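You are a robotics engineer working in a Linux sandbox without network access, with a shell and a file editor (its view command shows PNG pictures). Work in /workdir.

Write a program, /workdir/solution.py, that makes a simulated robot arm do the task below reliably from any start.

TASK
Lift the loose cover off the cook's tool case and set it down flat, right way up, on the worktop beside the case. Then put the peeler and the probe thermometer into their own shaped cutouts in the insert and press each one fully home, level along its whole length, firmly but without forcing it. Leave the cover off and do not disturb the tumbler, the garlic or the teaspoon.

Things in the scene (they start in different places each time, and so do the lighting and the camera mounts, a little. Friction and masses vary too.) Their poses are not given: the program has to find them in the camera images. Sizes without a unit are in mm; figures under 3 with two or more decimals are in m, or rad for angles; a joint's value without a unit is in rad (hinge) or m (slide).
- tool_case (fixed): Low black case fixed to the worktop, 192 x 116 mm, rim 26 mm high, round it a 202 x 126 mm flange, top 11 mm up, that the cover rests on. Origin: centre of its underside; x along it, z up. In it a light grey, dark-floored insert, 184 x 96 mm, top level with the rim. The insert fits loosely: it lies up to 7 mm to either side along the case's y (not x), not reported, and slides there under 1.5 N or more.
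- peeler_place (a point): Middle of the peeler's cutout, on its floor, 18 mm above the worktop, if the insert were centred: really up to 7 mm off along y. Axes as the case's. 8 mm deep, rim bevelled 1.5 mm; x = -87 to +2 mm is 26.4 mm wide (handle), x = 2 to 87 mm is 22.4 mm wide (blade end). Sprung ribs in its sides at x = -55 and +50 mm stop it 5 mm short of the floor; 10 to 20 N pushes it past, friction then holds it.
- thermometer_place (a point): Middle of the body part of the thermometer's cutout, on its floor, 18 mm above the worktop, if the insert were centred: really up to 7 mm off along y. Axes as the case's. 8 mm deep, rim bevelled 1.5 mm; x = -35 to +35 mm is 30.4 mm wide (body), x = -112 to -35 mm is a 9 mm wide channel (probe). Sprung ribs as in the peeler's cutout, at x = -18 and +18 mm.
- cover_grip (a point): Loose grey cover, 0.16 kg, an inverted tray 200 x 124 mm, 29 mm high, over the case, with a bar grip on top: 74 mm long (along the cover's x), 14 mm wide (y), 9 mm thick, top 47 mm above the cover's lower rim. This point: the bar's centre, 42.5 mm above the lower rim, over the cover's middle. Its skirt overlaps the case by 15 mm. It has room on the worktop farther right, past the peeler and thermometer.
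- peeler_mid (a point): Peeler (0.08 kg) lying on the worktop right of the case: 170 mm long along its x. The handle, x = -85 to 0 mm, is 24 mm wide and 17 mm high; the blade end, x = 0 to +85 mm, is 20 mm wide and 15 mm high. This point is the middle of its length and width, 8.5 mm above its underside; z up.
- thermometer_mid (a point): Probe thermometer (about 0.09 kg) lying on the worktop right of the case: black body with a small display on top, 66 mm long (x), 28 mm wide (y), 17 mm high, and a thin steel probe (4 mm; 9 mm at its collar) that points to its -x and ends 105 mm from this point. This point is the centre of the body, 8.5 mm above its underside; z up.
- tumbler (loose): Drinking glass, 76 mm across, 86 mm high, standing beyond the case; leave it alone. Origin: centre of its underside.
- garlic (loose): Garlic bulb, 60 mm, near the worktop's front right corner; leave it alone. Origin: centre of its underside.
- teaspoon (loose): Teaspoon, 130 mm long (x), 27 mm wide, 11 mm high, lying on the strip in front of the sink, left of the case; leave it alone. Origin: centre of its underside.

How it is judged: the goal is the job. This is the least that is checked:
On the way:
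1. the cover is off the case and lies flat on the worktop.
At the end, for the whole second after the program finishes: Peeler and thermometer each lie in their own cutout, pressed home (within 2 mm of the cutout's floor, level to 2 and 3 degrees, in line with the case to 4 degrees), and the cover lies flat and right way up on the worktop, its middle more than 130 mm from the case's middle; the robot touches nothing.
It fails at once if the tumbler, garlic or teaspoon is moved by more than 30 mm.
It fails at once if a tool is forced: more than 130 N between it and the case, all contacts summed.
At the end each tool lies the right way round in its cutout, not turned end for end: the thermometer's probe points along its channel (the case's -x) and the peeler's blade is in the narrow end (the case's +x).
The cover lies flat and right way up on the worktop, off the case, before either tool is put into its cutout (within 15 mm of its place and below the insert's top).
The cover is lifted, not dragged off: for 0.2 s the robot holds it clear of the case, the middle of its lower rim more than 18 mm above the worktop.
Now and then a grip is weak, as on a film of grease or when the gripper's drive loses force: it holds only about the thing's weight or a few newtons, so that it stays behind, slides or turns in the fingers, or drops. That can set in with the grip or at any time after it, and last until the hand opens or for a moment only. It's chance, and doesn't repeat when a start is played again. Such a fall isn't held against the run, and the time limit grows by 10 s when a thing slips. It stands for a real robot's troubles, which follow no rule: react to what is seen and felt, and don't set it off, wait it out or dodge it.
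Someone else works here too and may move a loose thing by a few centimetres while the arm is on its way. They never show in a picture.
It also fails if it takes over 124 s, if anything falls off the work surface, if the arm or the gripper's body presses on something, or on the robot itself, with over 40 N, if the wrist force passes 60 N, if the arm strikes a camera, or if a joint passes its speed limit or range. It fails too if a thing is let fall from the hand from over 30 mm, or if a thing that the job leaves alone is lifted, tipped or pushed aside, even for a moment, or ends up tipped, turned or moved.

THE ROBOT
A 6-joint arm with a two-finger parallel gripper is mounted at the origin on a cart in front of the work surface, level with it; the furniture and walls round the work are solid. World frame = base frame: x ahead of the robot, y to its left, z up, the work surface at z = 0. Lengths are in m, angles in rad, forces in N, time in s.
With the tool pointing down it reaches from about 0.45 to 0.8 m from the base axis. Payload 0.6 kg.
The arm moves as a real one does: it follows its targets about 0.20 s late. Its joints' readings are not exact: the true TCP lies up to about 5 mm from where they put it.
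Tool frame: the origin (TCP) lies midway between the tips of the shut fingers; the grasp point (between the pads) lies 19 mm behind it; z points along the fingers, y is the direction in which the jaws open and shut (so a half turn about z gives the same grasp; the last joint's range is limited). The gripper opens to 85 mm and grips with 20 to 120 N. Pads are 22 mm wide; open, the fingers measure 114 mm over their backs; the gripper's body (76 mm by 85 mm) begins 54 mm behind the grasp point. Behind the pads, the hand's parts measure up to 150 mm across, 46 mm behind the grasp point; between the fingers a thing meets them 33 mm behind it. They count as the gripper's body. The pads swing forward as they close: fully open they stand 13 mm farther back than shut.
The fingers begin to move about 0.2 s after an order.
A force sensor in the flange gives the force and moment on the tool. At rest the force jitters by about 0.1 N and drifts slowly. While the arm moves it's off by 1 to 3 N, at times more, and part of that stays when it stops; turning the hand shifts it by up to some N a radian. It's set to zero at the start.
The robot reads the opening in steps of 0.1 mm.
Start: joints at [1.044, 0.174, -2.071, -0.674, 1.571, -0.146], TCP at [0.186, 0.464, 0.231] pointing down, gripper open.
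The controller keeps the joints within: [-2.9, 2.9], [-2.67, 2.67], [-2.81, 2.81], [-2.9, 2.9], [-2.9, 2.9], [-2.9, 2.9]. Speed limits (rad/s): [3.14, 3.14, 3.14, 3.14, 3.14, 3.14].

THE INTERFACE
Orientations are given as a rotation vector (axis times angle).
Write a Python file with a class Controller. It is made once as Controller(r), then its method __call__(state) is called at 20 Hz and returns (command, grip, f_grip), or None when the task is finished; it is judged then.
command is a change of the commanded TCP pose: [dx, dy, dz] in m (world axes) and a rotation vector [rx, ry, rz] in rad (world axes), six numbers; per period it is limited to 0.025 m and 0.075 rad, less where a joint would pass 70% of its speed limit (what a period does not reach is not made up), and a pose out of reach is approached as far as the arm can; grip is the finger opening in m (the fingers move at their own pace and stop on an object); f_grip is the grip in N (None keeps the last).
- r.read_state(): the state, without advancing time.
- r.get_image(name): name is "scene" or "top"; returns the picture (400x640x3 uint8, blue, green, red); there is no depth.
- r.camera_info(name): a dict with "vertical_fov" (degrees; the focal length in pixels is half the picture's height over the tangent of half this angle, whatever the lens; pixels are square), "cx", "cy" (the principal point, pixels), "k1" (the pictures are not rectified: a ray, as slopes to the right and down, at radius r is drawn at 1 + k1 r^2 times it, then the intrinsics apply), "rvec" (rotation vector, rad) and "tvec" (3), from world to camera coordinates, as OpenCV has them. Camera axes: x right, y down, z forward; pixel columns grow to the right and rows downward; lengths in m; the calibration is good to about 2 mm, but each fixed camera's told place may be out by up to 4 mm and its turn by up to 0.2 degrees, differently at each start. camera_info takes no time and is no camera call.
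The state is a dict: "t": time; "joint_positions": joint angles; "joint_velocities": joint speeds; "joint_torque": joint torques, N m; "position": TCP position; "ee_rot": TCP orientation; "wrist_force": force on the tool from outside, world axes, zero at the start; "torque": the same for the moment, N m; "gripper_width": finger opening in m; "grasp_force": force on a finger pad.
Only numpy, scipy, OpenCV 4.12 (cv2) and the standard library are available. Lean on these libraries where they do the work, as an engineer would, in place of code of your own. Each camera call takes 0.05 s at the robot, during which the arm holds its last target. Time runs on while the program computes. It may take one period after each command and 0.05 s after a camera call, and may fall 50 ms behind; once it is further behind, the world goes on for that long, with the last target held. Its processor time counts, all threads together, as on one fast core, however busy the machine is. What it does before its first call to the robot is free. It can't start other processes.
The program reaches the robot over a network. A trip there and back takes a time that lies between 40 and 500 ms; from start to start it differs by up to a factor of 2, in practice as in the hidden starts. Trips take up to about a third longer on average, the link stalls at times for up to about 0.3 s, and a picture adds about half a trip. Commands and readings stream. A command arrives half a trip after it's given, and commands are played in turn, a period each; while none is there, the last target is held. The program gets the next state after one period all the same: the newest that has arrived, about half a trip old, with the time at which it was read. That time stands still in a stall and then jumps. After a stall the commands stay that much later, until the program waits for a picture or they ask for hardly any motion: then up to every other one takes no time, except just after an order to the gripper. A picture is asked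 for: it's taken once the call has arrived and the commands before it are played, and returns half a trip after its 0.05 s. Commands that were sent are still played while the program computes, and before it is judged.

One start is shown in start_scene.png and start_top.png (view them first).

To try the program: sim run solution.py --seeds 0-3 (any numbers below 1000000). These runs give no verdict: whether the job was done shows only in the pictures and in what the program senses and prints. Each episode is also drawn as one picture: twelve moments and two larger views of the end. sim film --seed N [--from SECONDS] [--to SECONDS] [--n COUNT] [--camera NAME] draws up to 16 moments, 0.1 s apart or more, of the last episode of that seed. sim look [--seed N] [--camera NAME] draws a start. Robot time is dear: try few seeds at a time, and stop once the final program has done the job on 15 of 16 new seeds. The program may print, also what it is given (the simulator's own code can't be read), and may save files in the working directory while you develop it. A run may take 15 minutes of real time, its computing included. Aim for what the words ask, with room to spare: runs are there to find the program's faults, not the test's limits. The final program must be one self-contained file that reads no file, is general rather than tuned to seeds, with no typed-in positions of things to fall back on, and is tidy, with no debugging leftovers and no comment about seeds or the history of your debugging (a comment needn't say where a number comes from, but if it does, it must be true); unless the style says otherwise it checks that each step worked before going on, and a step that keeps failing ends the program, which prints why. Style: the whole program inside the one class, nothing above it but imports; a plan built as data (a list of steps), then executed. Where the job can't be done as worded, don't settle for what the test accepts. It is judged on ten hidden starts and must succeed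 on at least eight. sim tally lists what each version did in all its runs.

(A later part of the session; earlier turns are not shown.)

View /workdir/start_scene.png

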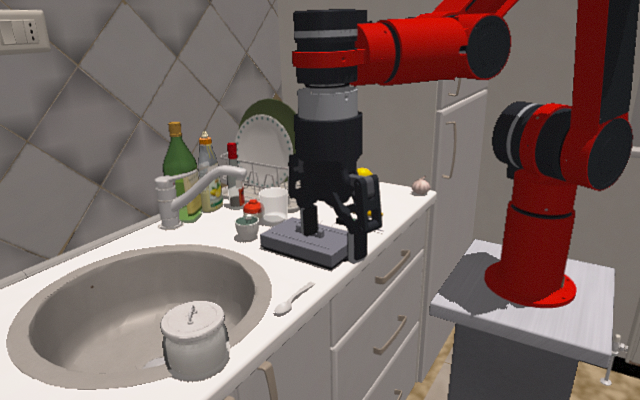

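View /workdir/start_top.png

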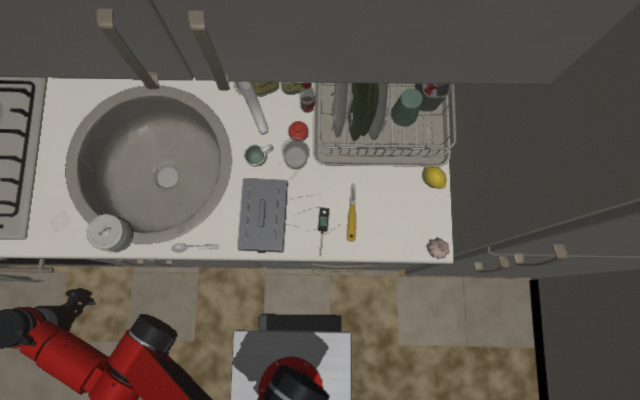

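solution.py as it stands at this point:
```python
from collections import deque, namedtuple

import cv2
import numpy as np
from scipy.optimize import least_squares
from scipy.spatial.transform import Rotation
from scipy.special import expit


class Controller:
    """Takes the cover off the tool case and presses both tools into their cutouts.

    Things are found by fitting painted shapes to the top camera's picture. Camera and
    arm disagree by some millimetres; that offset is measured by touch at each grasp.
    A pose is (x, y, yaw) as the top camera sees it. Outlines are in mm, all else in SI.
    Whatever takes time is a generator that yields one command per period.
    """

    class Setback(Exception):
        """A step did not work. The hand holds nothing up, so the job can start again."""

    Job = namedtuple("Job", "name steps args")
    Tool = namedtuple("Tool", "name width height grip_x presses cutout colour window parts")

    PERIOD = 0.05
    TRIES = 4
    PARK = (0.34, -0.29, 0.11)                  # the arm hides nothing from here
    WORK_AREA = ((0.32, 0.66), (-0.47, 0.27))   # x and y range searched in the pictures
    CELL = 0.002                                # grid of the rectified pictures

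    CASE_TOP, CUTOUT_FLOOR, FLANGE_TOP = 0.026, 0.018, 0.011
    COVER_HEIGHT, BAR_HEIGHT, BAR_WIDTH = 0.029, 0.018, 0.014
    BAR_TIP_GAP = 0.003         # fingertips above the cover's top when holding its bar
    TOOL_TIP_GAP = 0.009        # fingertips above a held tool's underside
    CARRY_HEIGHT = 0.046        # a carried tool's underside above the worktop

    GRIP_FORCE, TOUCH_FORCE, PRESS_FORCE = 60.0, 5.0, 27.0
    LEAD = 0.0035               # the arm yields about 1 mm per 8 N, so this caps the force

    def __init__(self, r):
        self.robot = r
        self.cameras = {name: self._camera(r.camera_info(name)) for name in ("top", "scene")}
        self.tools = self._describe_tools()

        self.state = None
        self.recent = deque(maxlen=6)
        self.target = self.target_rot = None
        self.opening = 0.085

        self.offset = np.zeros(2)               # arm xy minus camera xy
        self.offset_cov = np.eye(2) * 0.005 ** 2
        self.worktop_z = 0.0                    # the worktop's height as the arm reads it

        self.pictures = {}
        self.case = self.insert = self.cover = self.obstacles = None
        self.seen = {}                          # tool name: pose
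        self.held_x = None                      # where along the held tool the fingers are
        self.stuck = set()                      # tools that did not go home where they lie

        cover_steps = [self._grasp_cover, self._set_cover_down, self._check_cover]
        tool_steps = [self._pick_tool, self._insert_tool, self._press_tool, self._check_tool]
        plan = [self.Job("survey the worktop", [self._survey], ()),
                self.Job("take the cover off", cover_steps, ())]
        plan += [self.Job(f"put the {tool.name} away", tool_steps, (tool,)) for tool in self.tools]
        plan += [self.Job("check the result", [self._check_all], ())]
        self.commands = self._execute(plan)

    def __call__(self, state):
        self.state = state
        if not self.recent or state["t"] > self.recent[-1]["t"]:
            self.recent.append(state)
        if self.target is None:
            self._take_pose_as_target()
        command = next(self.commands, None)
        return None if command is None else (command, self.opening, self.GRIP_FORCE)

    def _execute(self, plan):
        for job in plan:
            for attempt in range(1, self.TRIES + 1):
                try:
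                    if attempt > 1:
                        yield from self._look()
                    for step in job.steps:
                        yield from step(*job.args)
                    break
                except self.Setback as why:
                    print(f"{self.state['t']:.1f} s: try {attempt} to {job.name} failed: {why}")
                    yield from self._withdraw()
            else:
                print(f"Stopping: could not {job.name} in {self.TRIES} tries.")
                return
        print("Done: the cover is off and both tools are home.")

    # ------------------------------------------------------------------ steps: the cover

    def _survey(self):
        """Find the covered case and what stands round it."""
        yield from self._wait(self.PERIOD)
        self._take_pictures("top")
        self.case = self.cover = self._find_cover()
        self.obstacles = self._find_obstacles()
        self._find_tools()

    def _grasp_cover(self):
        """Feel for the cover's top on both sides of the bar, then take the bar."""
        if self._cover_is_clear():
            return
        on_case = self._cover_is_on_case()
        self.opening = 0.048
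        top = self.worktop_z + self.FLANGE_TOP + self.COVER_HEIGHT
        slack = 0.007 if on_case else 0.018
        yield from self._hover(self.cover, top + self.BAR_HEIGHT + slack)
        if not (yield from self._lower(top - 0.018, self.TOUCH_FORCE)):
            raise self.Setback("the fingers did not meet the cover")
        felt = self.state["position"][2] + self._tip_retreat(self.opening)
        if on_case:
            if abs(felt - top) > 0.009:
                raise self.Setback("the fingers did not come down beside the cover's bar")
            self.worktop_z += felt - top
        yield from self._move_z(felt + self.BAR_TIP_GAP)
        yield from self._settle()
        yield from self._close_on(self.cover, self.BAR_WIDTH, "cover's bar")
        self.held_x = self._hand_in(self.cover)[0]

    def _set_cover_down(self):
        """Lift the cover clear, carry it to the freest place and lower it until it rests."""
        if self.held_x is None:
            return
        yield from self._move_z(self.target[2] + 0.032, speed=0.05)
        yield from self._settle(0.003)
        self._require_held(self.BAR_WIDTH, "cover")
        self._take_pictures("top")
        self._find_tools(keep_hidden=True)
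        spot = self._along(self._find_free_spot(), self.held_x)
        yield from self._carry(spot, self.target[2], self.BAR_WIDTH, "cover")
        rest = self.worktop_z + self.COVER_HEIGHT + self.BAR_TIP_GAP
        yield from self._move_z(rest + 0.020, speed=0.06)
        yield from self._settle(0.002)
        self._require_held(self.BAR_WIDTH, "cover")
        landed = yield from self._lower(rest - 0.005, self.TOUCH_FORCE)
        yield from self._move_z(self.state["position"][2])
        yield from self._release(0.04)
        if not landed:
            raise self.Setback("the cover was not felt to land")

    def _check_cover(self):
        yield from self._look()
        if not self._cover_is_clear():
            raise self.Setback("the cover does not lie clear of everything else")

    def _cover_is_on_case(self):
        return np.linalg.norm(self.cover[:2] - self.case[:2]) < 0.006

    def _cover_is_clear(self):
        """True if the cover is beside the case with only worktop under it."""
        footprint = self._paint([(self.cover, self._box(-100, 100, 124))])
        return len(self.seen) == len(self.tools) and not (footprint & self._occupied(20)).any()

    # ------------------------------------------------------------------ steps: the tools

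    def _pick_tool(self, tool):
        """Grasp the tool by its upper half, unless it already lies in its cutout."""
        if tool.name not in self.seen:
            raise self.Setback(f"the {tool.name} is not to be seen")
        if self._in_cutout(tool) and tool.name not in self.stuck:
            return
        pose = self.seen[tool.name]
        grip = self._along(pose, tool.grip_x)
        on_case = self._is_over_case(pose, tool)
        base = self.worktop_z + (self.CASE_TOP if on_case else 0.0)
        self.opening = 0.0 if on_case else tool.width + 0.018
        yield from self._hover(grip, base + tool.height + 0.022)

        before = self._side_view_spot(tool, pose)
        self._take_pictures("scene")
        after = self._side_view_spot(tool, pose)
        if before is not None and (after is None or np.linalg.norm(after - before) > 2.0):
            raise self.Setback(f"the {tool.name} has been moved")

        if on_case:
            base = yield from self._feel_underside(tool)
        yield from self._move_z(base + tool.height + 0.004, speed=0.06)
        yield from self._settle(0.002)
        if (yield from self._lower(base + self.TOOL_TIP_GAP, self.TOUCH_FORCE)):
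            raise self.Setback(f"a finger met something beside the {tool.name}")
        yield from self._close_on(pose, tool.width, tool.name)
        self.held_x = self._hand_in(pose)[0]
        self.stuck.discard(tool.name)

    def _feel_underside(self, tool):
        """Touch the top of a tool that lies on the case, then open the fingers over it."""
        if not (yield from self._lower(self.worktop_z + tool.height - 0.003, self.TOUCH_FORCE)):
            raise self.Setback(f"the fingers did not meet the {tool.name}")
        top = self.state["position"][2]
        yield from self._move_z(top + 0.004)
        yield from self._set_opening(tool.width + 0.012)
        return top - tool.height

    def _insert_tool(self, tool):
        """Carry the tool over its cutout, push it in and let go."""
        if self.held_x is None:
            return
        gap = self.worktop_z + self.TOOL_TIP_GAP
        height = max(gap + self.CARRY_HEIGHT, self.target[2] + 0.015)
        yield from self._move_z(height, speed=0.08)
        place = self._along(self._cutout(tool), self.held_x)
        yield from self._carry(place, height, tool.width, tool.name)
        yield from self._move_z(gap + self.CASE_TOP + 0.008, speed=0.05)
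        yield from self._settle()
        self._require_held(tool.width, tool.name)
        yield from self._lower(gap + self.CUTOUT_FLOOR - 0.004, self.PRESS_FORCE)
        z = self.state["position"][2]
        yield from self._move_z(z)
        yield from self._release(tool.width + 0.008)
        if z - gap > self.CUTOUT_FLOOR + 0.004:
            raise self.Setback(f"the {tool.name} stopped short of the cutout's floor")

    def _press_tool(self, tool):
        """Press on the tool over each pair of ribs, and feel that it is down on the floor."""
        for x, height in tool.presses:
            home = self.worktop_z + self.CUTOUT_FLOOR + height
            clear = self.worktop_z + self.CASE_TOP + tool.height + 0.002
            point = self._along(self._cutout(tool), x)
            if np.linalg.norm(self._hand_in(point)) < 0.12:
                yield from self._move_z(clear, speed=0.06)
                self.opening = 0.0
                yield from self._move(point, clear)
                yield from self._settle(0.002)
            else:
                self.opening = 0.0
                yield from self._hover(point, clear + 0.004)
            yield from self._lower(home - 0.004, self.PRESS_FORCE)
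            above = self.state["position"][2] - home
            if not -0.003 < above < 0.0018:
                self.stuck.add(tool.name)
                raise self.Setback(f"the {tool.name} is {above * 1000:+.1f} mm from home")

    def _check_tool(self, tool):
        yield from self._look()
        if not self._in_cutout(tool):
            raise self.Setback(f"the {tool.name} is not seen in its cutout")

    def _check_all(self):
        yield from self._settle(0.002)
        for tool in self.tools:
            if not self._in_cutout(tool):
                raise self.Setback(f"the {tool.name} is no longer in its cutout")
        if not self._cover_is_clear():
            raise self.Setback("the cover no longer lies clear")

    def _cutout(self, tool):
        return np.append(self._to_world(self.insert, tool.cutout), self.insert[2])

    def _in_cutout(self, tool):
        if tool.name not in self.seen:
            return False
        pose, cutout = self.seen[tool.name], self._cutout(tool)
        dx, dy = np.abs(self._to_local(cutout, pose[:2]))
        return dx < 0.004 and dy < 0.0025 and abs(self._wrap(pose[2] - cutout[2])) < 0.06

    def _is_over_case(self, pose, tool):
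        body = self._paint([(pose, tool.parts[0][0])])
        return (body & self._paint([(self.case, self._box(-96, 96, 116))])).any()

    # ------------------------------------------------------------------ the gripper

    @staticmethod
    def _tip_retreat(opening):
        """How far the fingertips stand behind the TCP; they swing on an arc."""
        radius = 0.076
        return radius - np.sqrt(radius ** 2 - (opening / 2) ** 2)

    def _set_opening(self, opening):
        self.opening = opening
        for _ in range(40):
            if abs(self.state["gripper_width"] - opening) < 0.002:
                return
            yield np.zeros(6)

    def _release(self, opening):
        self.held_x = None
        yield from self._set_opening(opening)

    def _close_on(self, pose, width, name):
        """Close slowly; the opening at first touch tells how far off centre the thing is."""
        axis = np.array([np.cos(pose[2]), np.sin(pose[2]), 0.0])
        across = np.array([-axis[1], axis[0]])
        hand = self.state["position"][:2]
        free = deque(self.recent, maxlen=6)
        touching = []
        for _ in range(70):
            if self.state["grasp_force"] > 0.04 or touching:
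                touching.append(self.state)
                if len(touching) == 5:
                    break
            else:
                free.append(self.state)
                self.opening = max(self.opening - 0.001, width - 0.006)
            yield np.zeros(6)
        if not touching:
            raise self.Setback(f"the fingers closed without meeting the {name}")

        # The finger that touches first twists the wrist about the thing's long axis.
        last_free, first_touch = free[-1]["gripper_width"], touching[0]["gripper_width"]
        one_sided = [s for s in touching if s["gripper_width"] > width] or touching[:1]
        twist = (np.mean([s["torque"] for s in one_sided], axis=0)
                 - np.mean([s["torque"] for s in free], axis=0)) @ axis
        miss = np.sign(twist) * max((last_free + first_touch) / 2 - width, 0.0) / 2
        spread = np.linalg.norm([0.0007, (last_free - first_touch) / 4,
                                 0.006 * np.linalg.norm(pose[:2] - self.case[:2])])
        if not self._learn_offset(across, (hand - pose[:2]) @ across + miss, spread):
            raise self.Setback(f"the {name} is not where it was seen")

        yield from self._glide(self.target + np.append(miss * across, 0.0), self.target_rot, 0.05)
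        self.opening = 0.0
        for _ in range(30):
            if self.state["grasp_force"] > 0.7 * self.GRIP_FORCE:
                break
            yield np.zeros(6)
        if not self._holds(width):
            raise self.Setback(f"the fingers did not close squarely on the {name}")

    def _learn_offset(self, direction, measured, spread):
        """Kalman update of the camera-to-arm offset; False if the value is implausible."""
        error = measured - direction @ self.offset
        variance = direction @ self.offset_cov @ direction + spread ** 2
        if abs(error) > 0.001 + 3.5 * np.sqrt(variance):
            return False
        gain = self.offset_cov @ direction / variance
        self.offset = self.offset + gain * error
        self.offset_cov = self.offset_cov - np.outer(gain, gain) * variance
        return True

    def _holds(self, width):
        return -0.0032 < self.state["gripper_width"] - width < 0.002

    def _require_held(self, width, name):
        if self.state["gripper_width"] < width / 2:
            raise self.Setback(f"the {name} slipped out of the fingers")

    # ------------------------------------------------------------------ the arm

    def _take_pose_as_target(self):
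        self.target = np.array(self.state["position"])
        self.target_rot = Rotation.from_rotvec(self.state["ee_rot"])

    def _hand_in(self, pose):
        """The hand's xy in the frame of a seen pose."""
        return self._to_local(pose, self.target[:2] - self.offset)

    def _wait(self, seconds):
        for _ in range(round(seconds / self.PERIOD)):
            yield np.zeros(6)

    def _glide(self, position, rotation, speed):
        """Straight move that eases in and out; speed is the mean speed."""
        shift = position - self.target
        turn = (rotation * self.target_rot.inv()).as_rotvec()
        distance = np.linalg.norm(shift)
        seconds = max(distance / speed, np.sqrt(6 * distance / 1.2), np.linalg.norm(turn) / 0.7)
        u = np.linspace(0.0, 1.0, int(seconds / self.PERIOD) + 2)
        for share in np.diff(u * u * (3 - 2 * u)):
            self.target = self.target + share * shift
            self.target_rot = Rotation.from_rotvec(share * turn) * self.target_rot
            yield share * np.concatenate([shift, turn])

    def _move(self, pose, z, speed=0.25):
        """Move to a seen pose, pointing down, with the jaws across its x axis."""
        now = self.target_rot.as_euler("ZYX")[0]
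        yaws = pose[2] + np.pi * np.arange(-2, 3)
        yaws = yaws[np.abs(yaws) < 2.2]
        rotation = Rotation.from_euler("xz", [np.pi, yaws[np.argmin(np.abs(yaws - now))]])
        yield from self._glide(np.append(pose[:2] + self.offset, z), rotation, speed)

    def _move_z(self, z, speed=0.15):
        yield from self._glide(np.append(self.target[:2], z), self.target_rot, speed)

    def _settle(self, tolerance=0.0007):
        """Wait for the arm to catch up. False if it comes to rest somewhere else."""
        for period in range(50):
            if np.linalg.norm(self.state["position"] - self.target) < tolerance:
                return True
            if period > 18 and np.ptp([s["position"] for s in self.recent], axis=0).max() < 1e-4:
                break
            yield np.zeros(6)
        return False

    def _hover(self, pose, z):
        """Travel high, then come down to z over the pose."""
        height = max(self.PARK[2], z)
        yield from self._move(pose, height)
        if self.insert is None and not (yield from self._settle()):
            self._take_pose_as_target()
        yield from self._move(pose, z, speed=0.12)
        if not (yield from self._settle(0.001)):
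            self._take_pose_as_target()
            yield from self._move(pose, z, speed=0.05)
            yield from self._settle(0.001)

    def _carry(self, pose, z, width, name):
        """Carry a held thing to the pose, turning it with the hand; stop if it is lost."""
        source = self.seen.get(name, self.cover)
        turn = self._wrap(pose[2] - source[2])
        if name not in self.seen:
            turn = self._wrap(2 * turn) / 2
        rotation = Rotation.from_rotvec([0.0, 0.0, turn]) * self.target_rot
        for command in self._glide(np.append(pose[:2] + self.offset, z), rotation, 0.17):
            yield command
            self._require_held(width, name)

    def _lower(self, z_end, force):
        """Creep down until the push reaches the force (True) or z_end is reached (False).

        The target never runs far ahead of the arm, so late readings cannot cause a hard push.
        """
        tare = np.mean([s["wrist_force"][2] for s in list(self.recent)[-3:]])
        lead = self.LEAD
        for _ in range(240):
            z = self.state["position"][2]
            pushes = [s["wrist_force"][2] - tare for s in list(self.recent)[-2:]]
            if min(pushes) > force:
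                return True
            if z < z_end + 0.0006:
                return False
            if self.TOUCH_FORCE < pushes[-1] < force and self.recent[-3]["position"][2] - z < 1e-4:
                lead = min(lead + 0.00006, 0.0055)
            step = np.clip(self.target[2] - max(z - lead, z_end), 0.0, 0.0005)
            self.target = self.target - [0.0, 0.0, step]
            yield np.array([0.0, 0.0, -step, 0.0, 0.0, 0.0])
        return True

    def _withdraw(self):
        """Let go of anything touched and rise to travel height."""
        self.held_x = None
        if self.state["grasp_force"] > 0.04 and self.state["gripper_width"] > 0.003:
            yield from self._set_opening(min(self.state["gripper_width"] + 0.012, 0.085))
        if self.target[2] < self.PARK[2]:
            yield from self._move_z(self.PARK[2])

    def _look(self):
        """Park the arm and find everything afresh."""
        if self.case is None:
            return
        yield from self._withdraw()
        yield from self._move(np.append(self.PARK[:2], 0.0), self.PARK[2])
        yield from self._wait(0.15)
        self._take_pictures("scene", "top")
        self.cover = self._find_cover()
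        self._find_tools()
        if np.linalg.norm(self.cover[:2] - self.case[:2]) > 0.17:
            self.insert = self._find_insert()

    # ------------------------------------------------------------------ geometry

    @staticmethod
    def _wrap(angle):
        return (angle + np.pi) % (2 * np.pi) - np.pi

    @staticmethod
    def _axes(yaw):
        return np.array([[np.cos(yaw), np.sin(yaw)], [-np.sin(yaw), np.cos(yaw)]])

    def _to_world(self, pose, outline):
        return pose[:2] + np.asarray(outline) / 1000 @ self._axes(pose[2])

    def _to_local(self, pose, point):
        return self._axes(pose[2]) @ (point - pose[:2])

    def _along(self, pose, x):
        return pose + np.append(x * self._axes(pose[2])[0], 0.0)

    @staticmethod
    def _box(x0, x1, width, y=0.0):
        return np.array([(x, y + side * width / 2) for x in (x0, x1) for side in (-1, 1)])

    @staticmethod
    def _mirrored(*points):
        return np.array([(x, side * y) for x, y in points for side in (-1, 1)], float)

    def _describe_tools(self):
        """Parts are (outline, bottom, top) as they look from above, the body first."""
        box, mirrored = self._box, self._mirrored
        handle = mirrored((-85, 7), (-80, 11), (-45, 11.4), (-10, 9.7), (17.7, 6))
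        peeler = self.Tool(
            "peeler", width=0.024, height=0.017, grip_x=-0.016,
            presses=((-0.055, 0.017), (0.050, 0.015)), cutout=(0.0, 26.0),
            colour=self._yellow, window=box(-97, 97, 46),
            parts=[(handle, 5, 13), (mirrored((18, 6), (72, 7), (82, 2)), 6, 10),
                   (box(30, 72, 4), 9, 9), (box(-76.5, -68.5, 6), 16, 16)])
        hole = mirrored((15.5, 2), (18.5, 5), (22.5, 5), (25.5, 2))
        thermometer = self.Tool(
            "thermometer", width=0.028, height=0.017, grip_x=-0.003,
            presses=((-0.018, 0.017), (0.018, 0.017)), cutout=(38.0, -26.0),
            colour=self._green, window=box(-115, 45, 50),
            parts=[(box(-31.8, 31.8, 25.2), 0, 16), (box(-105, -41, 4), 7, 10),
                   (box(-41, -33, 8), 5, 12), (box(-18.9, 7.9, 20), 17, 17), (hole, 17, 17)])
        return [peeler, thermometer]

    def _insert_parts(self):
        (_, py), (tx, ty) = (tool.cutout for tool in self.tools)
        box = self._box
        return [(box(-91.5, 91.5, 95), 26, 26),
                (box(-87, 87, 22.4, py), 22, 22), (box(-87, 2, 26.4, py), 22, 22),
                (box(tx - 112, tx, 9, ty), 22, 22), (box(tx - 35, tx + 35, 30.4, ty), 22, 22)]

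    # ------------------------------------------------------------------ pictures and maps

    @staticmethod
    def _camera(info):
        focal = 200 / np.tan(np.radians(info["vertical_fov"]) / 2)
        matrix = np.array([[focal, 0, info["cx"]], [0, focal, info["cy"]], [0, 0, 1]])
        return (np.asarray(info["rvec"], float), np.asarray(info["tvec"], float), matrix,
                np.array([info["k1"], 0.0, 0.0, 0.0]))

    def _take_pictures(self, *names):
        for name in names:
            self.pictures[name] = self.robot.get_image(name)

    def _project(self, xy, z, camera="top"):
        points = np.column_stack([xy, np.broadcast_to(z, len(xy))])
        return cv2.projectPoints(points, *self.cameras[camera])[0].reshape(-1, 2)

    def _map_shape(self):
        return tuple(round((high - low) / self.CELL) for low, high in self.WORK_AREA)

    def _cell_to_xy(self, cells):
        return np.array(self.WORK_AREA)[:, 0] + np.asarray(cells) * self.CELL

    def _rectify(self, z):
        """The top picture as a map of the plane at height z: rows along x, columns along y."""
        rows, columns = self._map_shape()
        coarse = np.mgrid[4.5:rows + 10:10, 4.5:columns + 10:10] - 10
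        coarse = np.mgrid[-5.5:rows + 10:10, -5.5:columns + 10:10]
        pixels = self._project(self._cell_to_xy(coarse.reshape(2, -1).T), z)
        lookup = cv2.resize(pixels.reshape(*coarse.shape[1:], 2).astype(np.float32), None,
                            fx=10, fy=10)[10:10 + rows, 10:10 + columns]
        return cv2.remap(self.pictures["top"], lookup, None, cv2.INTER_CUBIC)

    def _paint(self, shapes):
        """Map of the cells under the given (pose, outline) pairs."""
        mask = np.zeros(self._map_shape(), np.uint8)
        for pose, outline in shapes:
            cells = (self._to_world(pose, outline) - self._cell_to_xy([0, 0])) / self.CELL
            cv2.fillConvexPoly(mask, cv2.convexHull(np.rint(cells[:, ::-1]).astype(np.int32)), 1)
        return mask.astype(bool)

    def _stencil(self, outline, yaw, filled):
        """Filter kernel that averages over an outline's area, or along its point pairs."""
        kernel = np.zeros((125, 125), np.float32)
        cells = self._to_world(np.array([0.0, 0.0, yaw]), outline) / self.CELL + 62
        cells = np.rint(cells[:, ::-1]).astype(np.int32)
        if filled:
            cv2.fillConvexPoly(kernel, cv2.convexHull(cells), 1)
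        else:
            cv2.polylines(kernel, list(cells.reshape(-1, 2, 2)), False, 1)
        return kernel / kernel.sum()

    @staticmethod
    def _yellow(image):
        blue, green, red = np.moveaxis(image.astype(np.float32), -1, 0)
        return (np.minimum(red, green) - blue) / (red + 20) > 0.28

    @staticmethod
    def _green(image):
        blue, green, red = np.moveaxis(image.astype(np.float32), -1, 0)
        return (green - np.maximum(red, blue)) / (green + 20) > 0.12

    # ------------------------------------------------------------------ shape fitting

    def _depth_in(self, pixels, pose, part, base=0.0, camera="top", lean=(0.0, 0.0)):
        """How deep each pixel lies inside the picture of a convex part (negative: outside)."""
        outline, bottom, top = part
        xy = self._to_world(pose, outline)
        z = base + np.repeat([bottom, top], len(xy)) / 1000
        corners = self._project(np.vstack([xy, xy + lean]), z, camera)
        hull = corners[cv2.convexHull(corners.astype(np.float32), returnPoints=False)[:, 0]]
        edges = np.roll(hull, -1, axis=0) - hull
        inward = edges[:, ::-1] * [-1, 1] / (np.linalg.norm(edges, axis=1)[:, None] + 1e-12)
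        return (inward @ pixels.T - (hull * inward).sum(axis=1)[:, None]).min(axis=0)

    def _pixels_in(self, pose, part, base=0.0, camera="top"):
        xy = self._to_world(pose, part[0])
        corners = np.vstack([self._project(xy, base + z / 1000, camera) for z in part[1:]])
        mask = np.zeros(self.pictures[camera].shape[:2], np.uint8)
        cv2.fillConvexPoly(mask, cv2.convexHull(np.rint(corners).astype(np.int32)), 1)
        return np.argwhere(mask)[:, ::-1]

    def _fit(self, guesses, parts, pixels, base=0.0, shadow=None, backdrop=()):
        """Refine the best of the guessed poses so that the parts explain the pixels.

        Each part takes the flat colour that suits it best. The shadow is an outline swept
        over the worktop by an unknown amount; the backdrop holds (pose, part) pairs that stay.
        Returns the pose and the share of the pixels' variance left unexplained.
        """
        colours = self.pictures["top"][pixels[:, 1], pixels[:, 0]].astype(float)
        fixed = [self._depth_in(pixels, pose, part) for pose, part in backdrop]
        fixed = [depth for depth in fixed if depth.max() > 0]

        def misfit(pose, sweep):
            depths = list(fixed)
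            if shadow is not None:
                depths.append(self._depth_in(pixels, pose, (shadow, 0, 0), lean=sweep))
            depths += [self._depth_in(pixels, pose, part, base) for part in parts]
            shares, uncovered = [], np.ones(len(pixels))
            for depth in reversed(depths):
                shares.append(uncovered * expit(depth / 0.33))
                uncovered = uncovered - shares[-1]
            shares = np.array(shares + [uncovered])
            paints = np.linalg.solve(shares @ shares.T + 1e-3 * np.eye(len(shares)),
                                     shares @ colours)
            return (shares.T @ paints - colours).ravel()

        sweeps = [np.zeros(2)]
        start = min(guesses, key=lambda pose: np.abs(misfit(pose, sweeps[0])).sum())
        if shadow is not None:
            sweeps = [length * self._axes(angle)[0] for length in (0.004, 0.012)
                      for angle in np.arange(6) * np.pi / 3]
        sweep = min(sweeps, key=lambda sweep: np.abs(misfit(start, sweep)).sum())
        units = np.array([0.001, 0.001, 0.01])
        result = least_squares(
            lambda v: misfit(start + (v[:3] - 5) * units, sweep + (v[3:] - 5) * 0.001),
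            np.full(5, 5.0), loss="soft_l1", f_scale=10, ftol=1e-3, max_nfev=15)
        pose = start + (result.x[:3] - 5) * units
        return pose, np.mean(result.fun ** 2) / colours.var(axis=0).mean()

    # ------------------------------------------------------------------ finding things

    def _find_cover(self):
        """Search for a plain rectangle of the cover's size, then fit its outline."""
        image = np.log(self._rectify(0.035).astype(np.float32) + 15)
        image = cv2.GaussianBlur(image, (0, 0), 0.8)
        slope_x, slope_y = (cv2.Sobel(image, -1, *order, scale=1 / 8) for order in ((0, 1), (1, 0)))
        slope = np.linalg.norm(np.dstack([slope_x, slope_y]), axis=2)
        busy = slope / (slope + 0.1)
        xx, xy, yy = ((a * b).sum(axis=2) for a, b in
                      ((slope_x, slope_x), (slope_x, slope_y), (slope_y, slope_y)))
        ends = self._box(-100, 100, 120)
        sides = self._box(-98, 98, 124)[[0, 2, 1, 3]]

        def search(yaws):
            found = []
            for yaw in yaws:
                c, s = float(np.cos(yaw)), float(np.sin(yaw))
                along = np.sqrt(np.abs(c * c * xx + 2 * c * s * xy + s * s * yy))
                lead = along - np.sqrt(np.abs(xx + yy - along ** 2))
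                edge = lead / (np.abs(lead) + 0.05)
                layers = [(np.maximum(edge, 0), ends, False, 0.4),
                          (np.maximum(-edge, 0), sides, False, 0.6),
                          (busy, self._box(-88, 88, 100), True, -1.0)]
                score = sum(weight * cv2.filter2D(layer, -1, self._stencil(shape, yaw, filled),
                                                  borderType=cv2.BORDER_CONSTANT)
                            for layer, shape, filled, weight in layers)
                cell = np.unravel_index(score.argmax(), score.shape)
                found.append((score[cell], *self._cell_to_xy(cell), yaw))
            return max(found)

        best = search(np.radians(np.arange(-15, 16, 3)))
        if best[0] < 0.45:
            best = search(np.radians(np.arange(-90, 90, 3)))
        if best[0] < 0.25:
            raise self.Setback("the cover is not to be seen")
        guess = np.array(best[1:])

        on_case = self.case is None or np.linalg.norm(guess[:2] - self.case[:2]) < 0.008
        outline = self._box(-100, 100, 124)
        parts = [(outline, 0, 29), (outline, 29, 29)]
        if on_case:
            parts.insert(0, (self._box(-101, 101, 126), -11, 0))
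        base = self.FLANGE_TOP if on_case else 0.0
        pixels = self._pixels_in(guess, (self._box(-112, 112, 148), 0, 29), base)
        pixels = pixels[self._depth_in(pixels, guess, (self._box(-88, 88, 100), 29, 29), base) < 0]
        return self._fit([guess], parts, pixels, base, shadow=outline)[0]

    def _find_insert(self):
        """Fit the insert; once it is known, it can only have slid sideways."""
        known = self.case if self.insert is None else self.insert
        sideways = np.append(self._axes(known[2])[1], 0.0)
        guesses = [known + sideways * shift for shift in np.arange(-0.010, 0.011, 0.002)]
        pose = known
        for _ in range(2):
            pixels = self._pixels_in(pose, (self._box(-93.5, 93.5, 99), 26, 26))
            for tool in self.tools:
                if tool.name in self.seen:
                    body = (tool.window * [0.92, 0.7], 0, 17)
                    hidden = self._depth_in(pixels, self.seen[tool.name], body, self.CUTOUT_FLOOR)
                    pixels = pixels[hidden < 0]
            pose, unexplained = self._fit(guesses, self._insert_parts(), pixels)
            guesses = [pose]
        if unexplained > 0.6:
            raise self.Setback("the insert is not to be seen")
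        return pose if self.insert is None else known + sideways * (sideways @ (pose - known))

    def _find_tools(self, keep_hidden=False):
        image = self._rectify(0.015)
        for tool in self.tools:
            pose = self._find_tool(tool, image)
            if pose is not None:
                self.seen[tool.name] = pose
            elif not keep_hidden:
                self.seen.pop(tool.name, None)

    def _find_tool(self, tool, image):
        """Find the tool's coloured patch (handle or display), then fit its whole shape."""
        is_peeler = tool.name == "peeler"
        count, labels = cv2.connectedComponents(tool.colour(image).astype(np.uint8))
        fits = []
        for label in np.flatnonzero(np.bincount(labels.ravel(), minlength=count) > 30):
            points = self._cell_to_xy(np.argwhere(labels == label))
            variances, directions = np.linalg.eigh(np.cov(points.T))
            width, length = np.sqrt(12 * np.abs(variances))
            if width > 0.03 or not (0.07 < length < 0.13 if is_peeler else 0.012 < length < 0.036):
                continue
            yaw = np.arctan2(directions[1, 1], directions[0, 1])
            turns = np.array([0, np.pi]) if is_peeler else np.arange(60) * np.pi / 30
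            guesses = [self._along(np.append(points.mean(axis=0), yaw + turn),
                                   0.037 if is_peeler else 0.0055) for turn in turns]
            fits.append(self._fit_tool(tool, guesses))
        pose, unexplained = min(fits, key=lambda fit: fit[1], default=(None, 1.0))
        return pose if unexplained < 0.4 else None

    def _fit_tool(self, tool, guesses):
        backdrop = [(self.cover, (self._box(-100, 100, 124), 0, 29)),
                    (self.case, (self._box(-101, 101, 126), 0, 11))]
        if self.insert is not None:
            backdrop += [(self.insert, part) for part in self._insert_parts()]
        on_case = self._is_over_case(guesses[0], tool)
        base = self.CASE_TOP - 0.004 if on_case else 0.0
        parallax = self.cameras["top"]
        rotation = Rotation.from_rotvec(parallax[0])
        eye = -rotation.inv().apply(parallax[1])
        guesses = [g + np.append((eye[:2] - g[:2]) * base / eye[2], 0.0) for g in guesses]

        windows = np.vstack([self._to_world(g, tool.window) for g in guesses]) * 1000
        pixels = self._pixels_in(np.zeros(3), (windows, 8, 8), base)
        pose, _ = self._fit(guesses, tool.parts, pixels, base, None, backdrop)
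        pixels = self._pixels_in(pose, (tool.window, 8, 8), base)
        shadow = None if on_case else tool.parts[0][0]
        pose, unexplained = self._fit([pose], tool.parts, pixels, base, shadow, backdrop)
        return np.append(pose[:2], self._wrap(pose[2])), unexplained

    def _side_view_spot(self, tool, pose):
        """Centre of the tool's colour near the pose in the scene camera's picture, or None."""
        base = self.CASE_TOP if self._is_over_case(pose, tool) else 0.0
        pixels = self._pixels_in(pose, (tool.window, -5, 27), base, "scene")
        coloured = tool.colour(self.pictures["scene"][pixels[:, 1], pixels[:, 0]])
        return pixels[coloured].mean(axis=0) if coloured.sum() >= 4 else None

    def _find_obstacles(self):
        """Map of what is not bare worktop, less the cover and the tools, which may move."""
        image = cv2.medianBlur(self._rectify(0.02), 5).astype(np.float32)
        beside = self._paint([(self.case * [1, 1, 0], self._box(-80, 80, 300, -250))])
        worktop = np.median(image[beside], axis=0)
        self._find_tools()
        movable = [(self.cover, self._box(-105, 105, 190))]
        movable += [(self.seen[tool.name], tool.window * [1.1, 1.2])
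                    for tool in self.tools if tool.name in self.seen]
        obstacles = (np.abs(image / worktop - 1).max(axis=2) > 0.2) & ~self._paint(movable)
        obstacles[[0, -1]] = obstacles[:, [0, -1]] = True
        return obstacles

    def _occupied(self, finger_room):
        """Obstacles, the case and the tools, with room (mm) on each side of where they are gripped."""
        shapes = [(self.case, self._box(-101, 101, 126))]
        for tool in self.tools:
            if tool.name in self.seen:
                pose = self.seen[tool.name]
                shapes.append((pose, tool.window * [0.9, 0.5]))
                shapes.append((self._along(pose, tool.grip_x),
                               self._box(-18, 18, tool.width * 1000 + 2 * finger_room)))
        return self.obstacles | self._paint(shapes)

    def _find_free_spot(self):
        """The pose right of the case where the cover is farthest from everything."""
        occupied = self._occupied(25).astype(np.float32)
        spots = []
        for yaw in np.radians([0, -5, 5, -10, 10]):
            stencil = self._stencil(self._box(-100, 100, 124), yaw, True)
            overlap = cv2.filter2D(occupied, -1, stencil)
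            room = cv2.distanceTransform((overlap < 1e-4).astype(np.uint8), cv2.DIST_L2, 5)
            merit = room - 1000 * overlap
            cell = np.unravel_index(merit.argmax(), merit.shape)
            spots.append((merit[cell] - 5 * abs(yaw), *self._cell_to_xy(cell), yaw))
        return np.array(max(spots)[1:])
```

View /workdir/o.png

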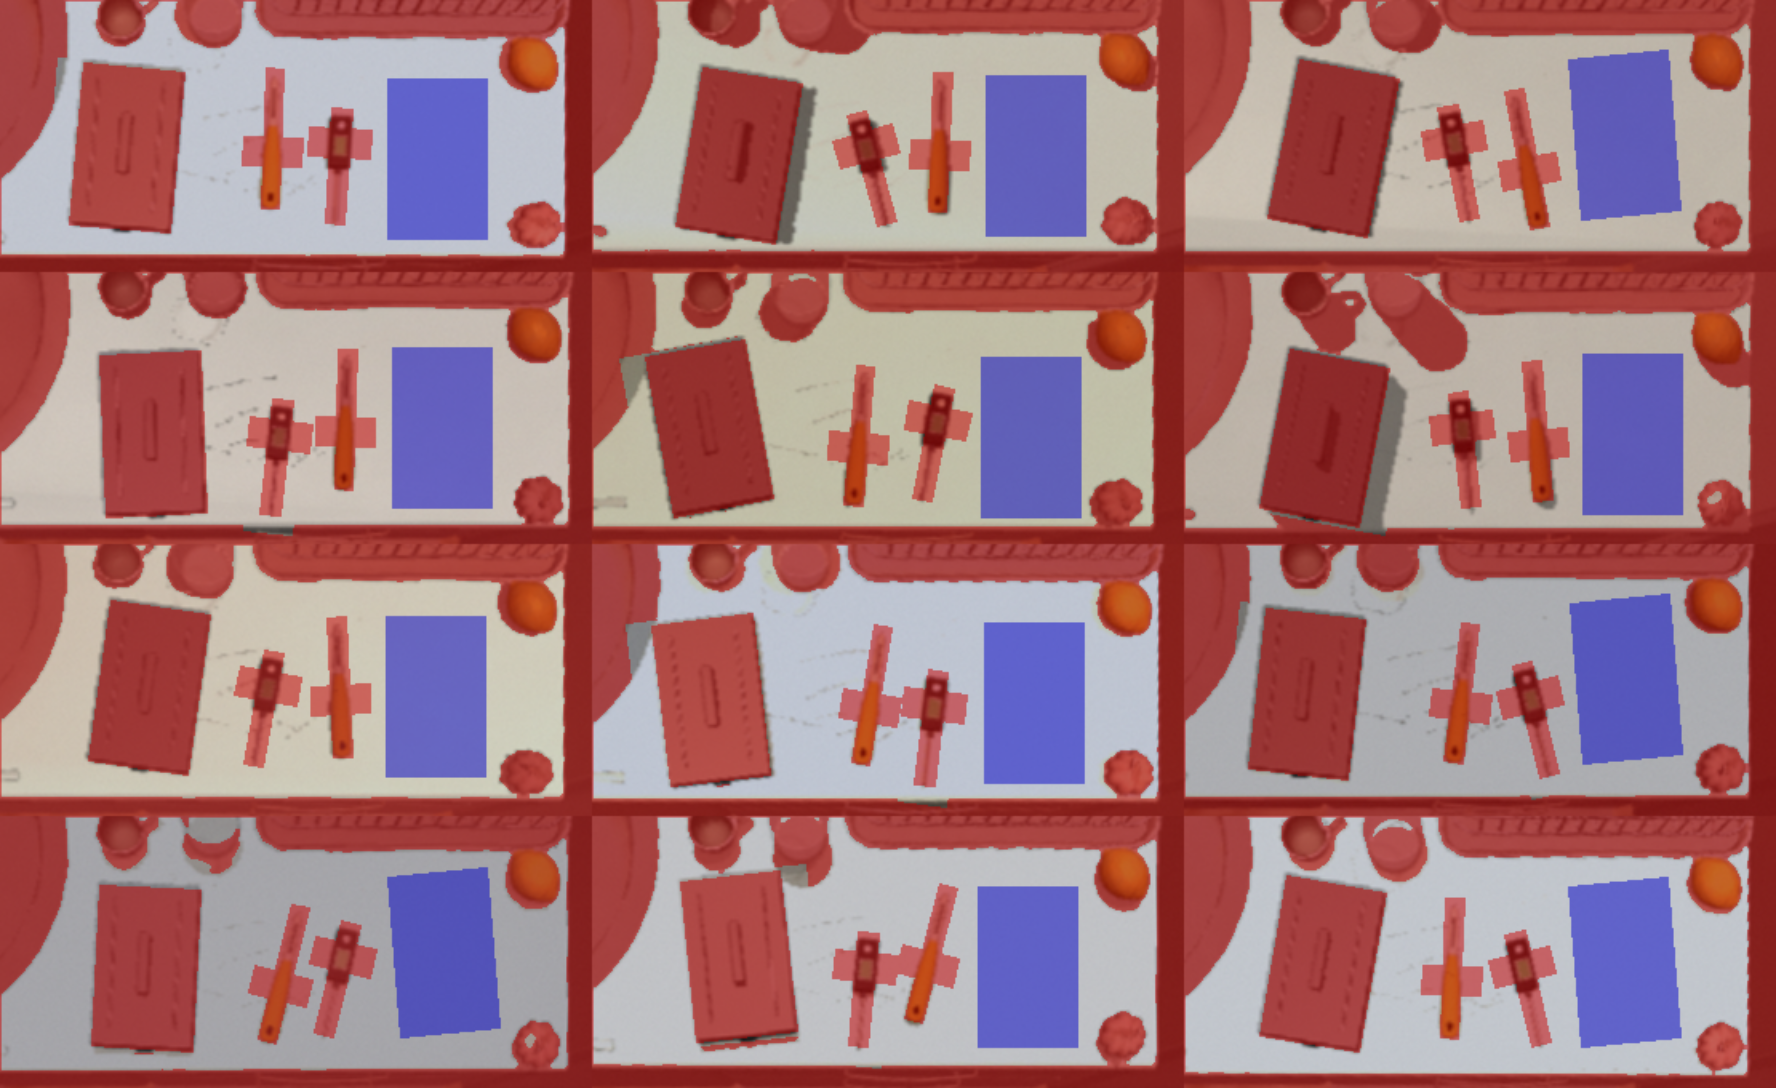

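```bash
cd /workdir; python3 - <<'E'
s=open('solution.py').read()
a=s.index('        now = self.target_rot.as_euler'); b=s.index('        yield from self._glide(np.append(pose[:2] + self.offset, z), rotation, speed)')
s=s[:a]+'        rotation = Rotation.from_euler("xz", [np.pi, pose[2]])\n'+s[b:]
a=s.index('        """Carry a held thing'); b=s.index('            yield command\n')
s=s[:a]+'        """Carry a held thing to the pose; stop if it is lost."""\n        for command in self._move(pose, z, speed=0.17):\n'+s[b:]
s=s.replace("        coarse = np.mgrid[4.5:rows + 10:10, 4.5:columns + 10:10] - 10\n","")
s=s.replace("""        grip = self._along(pose, tool.grip_x)
""","""        if abs(pose[2]) > self.MAX_YAW:
            raise self.Setback(f"the {tool.name} is turned too far for the wrist")
        grip = self._along(pose, tool.grip_x)
""")
s=s.replace("    CELL = 0.002 ","    MAX_YAW = 2.1                               # keeps the last joint within its range\n    CELL = 0.002 ")
s=s.replace("merit = room - 1000 * overlap","merit = room + cv2.blur(room, (1, 25)) - 1000 * overlap")
open('solution.py','w').write(s)
E
cat > wrap.py <<'E'


import pickle, inspect
_Base = Controller
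class Controller(_Base):
    def __init__(s, r):
        s.log=[]; s.pics=[]; s.ev=[]; s.info={c:r.camera_info(c) for c in('top','scene')}
        s.key=int(abs(s.info['top']['tvec'][0])*1e6); s.tag=''
        np.set_printoptions(precision=1,suppress=True,linewidth=200)
        super().__init__(r)
    def __call__(s, st):
        o=super().__call__(st)
        s.log.append((st,s.target.copy(),s.opening,s.tag))
        if o is None:
            print('key',s.key); pickle.dump((s.log,s.pics,s.info,s.ev),open(f'd/r{s.key}.pkl','wb'))
        return o
    def say(s,*a): print('%.1f'%s.state['t'],*a)
    def _take_pictures(s,*n):
        super()._take_pictures(*n)
        for k in n: s.pics.append((s.state['t'],k,s.pictures[k]))
    def _look(s):
        s.tag='look'
        yield from super()._look()
        U=np.array([1e3,1e3,57.3])
        s.ev.append((s.state['t'],s.case,s.cover,s.insert,dict(s.seen)))
        if s.insert is not None:
            s.say('look cov',s.cover*U,'ins',s.insert*U,*[(t.name[0],(np.r_[s._to_local(s._cutout(t),s.seen[t.name][:2]),s.seen[t.name][2]-s.insert[2]]*U).round(1).tolist()) for t in s.tools if t.name in s.seen])
    def _learn_offset(s,d,m,sp):
        pre=d@s.offset; ok=super()._learn_offset(d,m,sp); s.say('offs meas %.1f pred %.1f sp %.1f yaw %.0f'%(m*1e3,pre*1e3,sp*1e3,np.degrees(np.arctan2(-d[0],d[1]))),s.offset*1e3,ok); return ok
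    def _lower(s,z,f):
        s.tag='lower'; t=s.state['t']; F0=s.state['wrist_force']; M0=s.state['torque']
        o=yield from super()._lower(z,f); s.tag=''
        s.say('lower %.0fN'%f,o,'z-wt %.1f wt %.1f dt %.1f'%((s.state['position'][2]-s.worktop_z)*1e3,s.worktop_z*1e3,s.state['t']-t),'F',s.state['wrist_force']-F0,'M',np.round(s.state['torque']-M0,2).tolist(),'dxy',(s.state['position']-s.target)*1e3)
        return o
    def _close_on(s,*a):
        s.tag='close'; yield from super()._close_on(*a); s.tag=''
    def _side_view_spot(s,t,p):
        o=super()._side_view_spot(t,p); s.sv=getattr(s,'sv',[])+[o]
        if len(s.sv)%2==0: s.say('side',s.sv[-2],s.sv[-1])
        return o
E
cat > go.sh <<'E'
cat solution.py wrap.py > dev.py; sim run dev.py --seeds $1
E
sh go.sh 0-1
```

```text
seed 0: stopped at 134.01 s: out of time (134.01 s, 2.98 s of it while the program computed)
  peaks (forces smoothed over 0.04 s; joint_speed as a share of its limit): {'wrist_N': 45.7, 'joint_speed': 0.35}
  printed:
    10.3 lower 5N True z-wt 38.2 wt 0.0 dt 4.7 F [-2.4 -0.4  6.3] M [0.08, 0.47, 0.05] dxy [0.7 0.1 3.5]
    13.5 offs meas -0.7 pred 0.0 sp 0.7 yaw -11 [-0.1 -0.6] True
    22.3 lower 5N True z-wt 32.3 wt 2.1 dt 3.7 F [-1.9  1.6  7.7] M [0.27, 0.4, 0.01] dxy [ 1.  -0.8  3.5]
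    24.8 look cov [ 479.  -282.3    1.1] ins [475.   87.7 -11.2] ('p', [33.7, -272.1, 21.8]) ('t', [3.3, -125.2, 21.9])
    28.8 side [362.5 206.8] [362.  206.8]
    32.4 lower 5N False z-wt 9.6 wt 2.1 dt 2.3 F [-0.5  0.5  0.5] M [0.02, 0.02, -0.01] dxy [ 0.  -0.   0.6]
    33.8 offs meas -2.9 pred -0.6 sp 1.6 yaw 11 [ 3.1 -1.4] True
    40.9 lower 27N True z-wt 34.8 wt 2.1 dt 3.9 F [-8.5  0.4 27.2] M [0.38, 1.73, -0.06] dxy [4.8 1.4 5.5]
    41.7 s: try 1 to put the peeler away failed: the peeler stopped short of the cutout's floor
    44.2 look cov [ 479.  -282.5    1.3] ins [475.4  89.7 -11.2] ('p', [-0.4, -0.3, -0.6]) ('t', [3.3, -127.2, 21.9])
    60.6 lower 27N True z-wt 34.0 wt 2.1 dt 12.0 F [-5.6  0.8 19.6] M [0.1, 1.22, -0.0] dxy [2.6 0.8 3. ]
    74.3 lower 27N True z-wt 31.4 wt 2.1 dt 12.0 F [-8.6 -0.7 16.1] M [-0.2, 1.9, -0.01] dxy [1.5 0.1 2.4]
    76.9 look cov [ 478.9 -282.4    1.4] ins [475.6  90.3 -11.2] ('p', [2.9, -1.2, -0.7]) ('t', [3.3, -127.9, 21.9])
    81.0 side [327.1 212.4] [327.1 212.1]
    84.5 lower 5N False z-wt 9.5 wt 2.1 dt 2.2 F [-0.2  0.1  0.7] M [0.0, 0.01, 0.0] dxy [-0.  -0.   0.5]
    86.0 offs meas -2.8 pred -2.0 sp 1.2 yaw 11 [ 4.  -1.7] True
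    100.4 lower 27N True z-wt 24.5 wt 2.1 dt 12.0 F [-0.4  0.6  8.2] M [0.13, 0.18, 0.01] dxy [1.6 0.1 1.5]
    104.1 lower 27N True z-wt 39.2 wt 2.1 dt 1.9 F [-17.9  -1.3  28.4] M [-0.1, 3.63, 0.08] dxy [1.  0.  3.5]
    104.1 s: try 1 to put the thermometer away failed: the thermometer is +4.2 mm from home
    106.5 look cov [ 478.9 -282.5    1.3] ins [475.6  90.6 -11.2] ('p', [2.9, -1.3, -0.8]) ('t', [0.6, -0.9, -1.6])
    110.5 side [292.7 219.5] [293.3 219.9]
    115.4 lower 5N True z-wt 39.7 wt 2.1 dt 4.9 F [-4.9 -0.   8.3] M [0.03, 0.99, 0.02] dxy [0.4 0.  3.4]
    118.7 lower 5N False z-wt 32.2 wt 2.1 dt 2.2 F [0.3 0.3 0.8] M [0.02, -0.02, -0.01] dxy [-0.  -0.   0.5]
    119.8 offs meas -3.1 pred -0.8 sp 0.8 yaw -13 [ 1.6 -2.2] True
    123.7 lower 27N True z-wt 36.5 wt 2.1 dt 2.3 F [-14.8   1.5  32.3] M [-0.07, 3.07, -0.23] dxy [4.7 0.3 7.4]
    124.5 s: try 2 to put the thermometer away failed: the thermometer stopped short of the cutout's floor
    126.9 look cov [ 479.  -282.3    1.2] ins [475.6  90.6 -11.2] ('p', [3.0, -1.3, -0.9]) ('t', [0.8, 1.2, -1.5])
    133.6 lower 27N True z-wt 38.8 wt 2.1 dt 2.4 F [-20.3  -0.8  29.4] M [0.03, 4.14, 0.09] dxy [0.7 0.3 3.5]
    133.6 s: try 3 to put the thermometer away failed: the thermometer is +3.8 mm from home
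seed 1: ran (106.06 s, 1.44 s of it while the program computed)
  peaks (forces smoothed over 0.04 s; joint_speed as a share of its limit): {'wrist_N': 37.78, 'joint_speed': 0.27}
  printed:
    10.9 lower 5N True z-wt 38.2 wt 0.0 dt 5.4 F [-2.6 -0.4  7.2] M [0.06, 0.59, 0.06] dxy [0.8 0.1 3.5]
    13.5 offs meas -8.4 pred 0.0 sp 0.7 yaw 10 [ 1.5 -8.1] True
    23.9 lower 5N True z-wt 32.2 wt 2.1 dt 4.2 F [-1.3  1.6  7.1] M [0.27, 0.38, 0.01] dxy [ 0.9 -0.7  3.5]
    26.5 look cov [ 476.9 -275.2    0. ] ins [466.  118.8  10.2] ('p', [-43.9, -205.0, -15.1]) ('t', [-78.6, -254.0, -21.6])
    30.6 side [362.  218.2] [362.  218.3]
    34.6 lower 5N False z-wt 9.5 wt 2.1 dt 2.5 F [-0.2  0.1  0.7] M [-0.0, 0.02, -0.0] dxy [-0.  -0.   0.5]
    36.1 offs meas -6.3 pred -7.9 sp 1.4 yaw -5 [ 4.  -7.4] True
    43.2 lower 27N True z-wt 27.2 wt 2.1 dt 4.2 F [-13.   -0.6  28.2] M [-0.15, 2.58, -0.09] dxy [1.5 0.4 3.8]
    57.4 lower 27N True z-wt 34.0 wt 2.1 dt 12.0 F [-6.7 -0.7 19.5] M [-0.18, 1.3, 0.0] dxy [2.6 0.4 3. ]
    71.2 lower 27N True z-wt 31.3 wt 2.1 dt 12.0 F [-17.4  -3.4  24.8] M [-0.79, 3.78, -0.02] dxy [0.5 0.1 2.3]
    73.9 look cov [ 477.5 -275.3   -0. ] ins [466.  118.8  10.2] ('p', [3.1, -1.3, -0.4]) ('t', [-78.6, -254.0, -21.6])
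    77.8 side [363.3 200. ] [363.5 199.8]
    81.8 lower 5N False z-wt 9.5 wt 2.1 dt 2.5 F [0.1 0.1 0.1] M [-0.02, -0.0, 0.01] dxy [-0.  -0.   0.5]
    83.4 offs meas -7.4 pred -6.5 sp 1.9 yaw -11 [ 3.2 -7.6] True
    91.0 lower 27N True z-wt 27.2 wt 2.1 dt 4.4 F [-14.2  -1.2  29.5] M [-0.3, 3.06, -0.06] dxy [1.6 0.1 4. ]
    96.0 lower 27N True z-wt 33.6 wt 2.1 dt 3.1 F [-20.2  -2.3  28.5] M [-0.43, 4.12, -0.03] dxy [ 0.6 -0.   2.6]
    100.3 lower 27N True z-wt 33.6 wt 2.1 dt 2.9 F [-21.3  -2.8  27.9] M [-0.53, 4.48, -0.05] dxy [0.4 0.  2.6]
    102.9 look cov [ 477.5 -275.3   -0. ] ins [465.9 119.1  10.2] ('p', [3.2, -1.7, -0.4]) ('t', [-0.3, -1.2, -0.1])
    Done: the cover is off and both tools are home.
    key 35278
seed 0 drawn, picture: /workdir/pics/film_21_0.png
seed 1 drawn, picture: /workdir/pics/film_21_1.png
2 run
```

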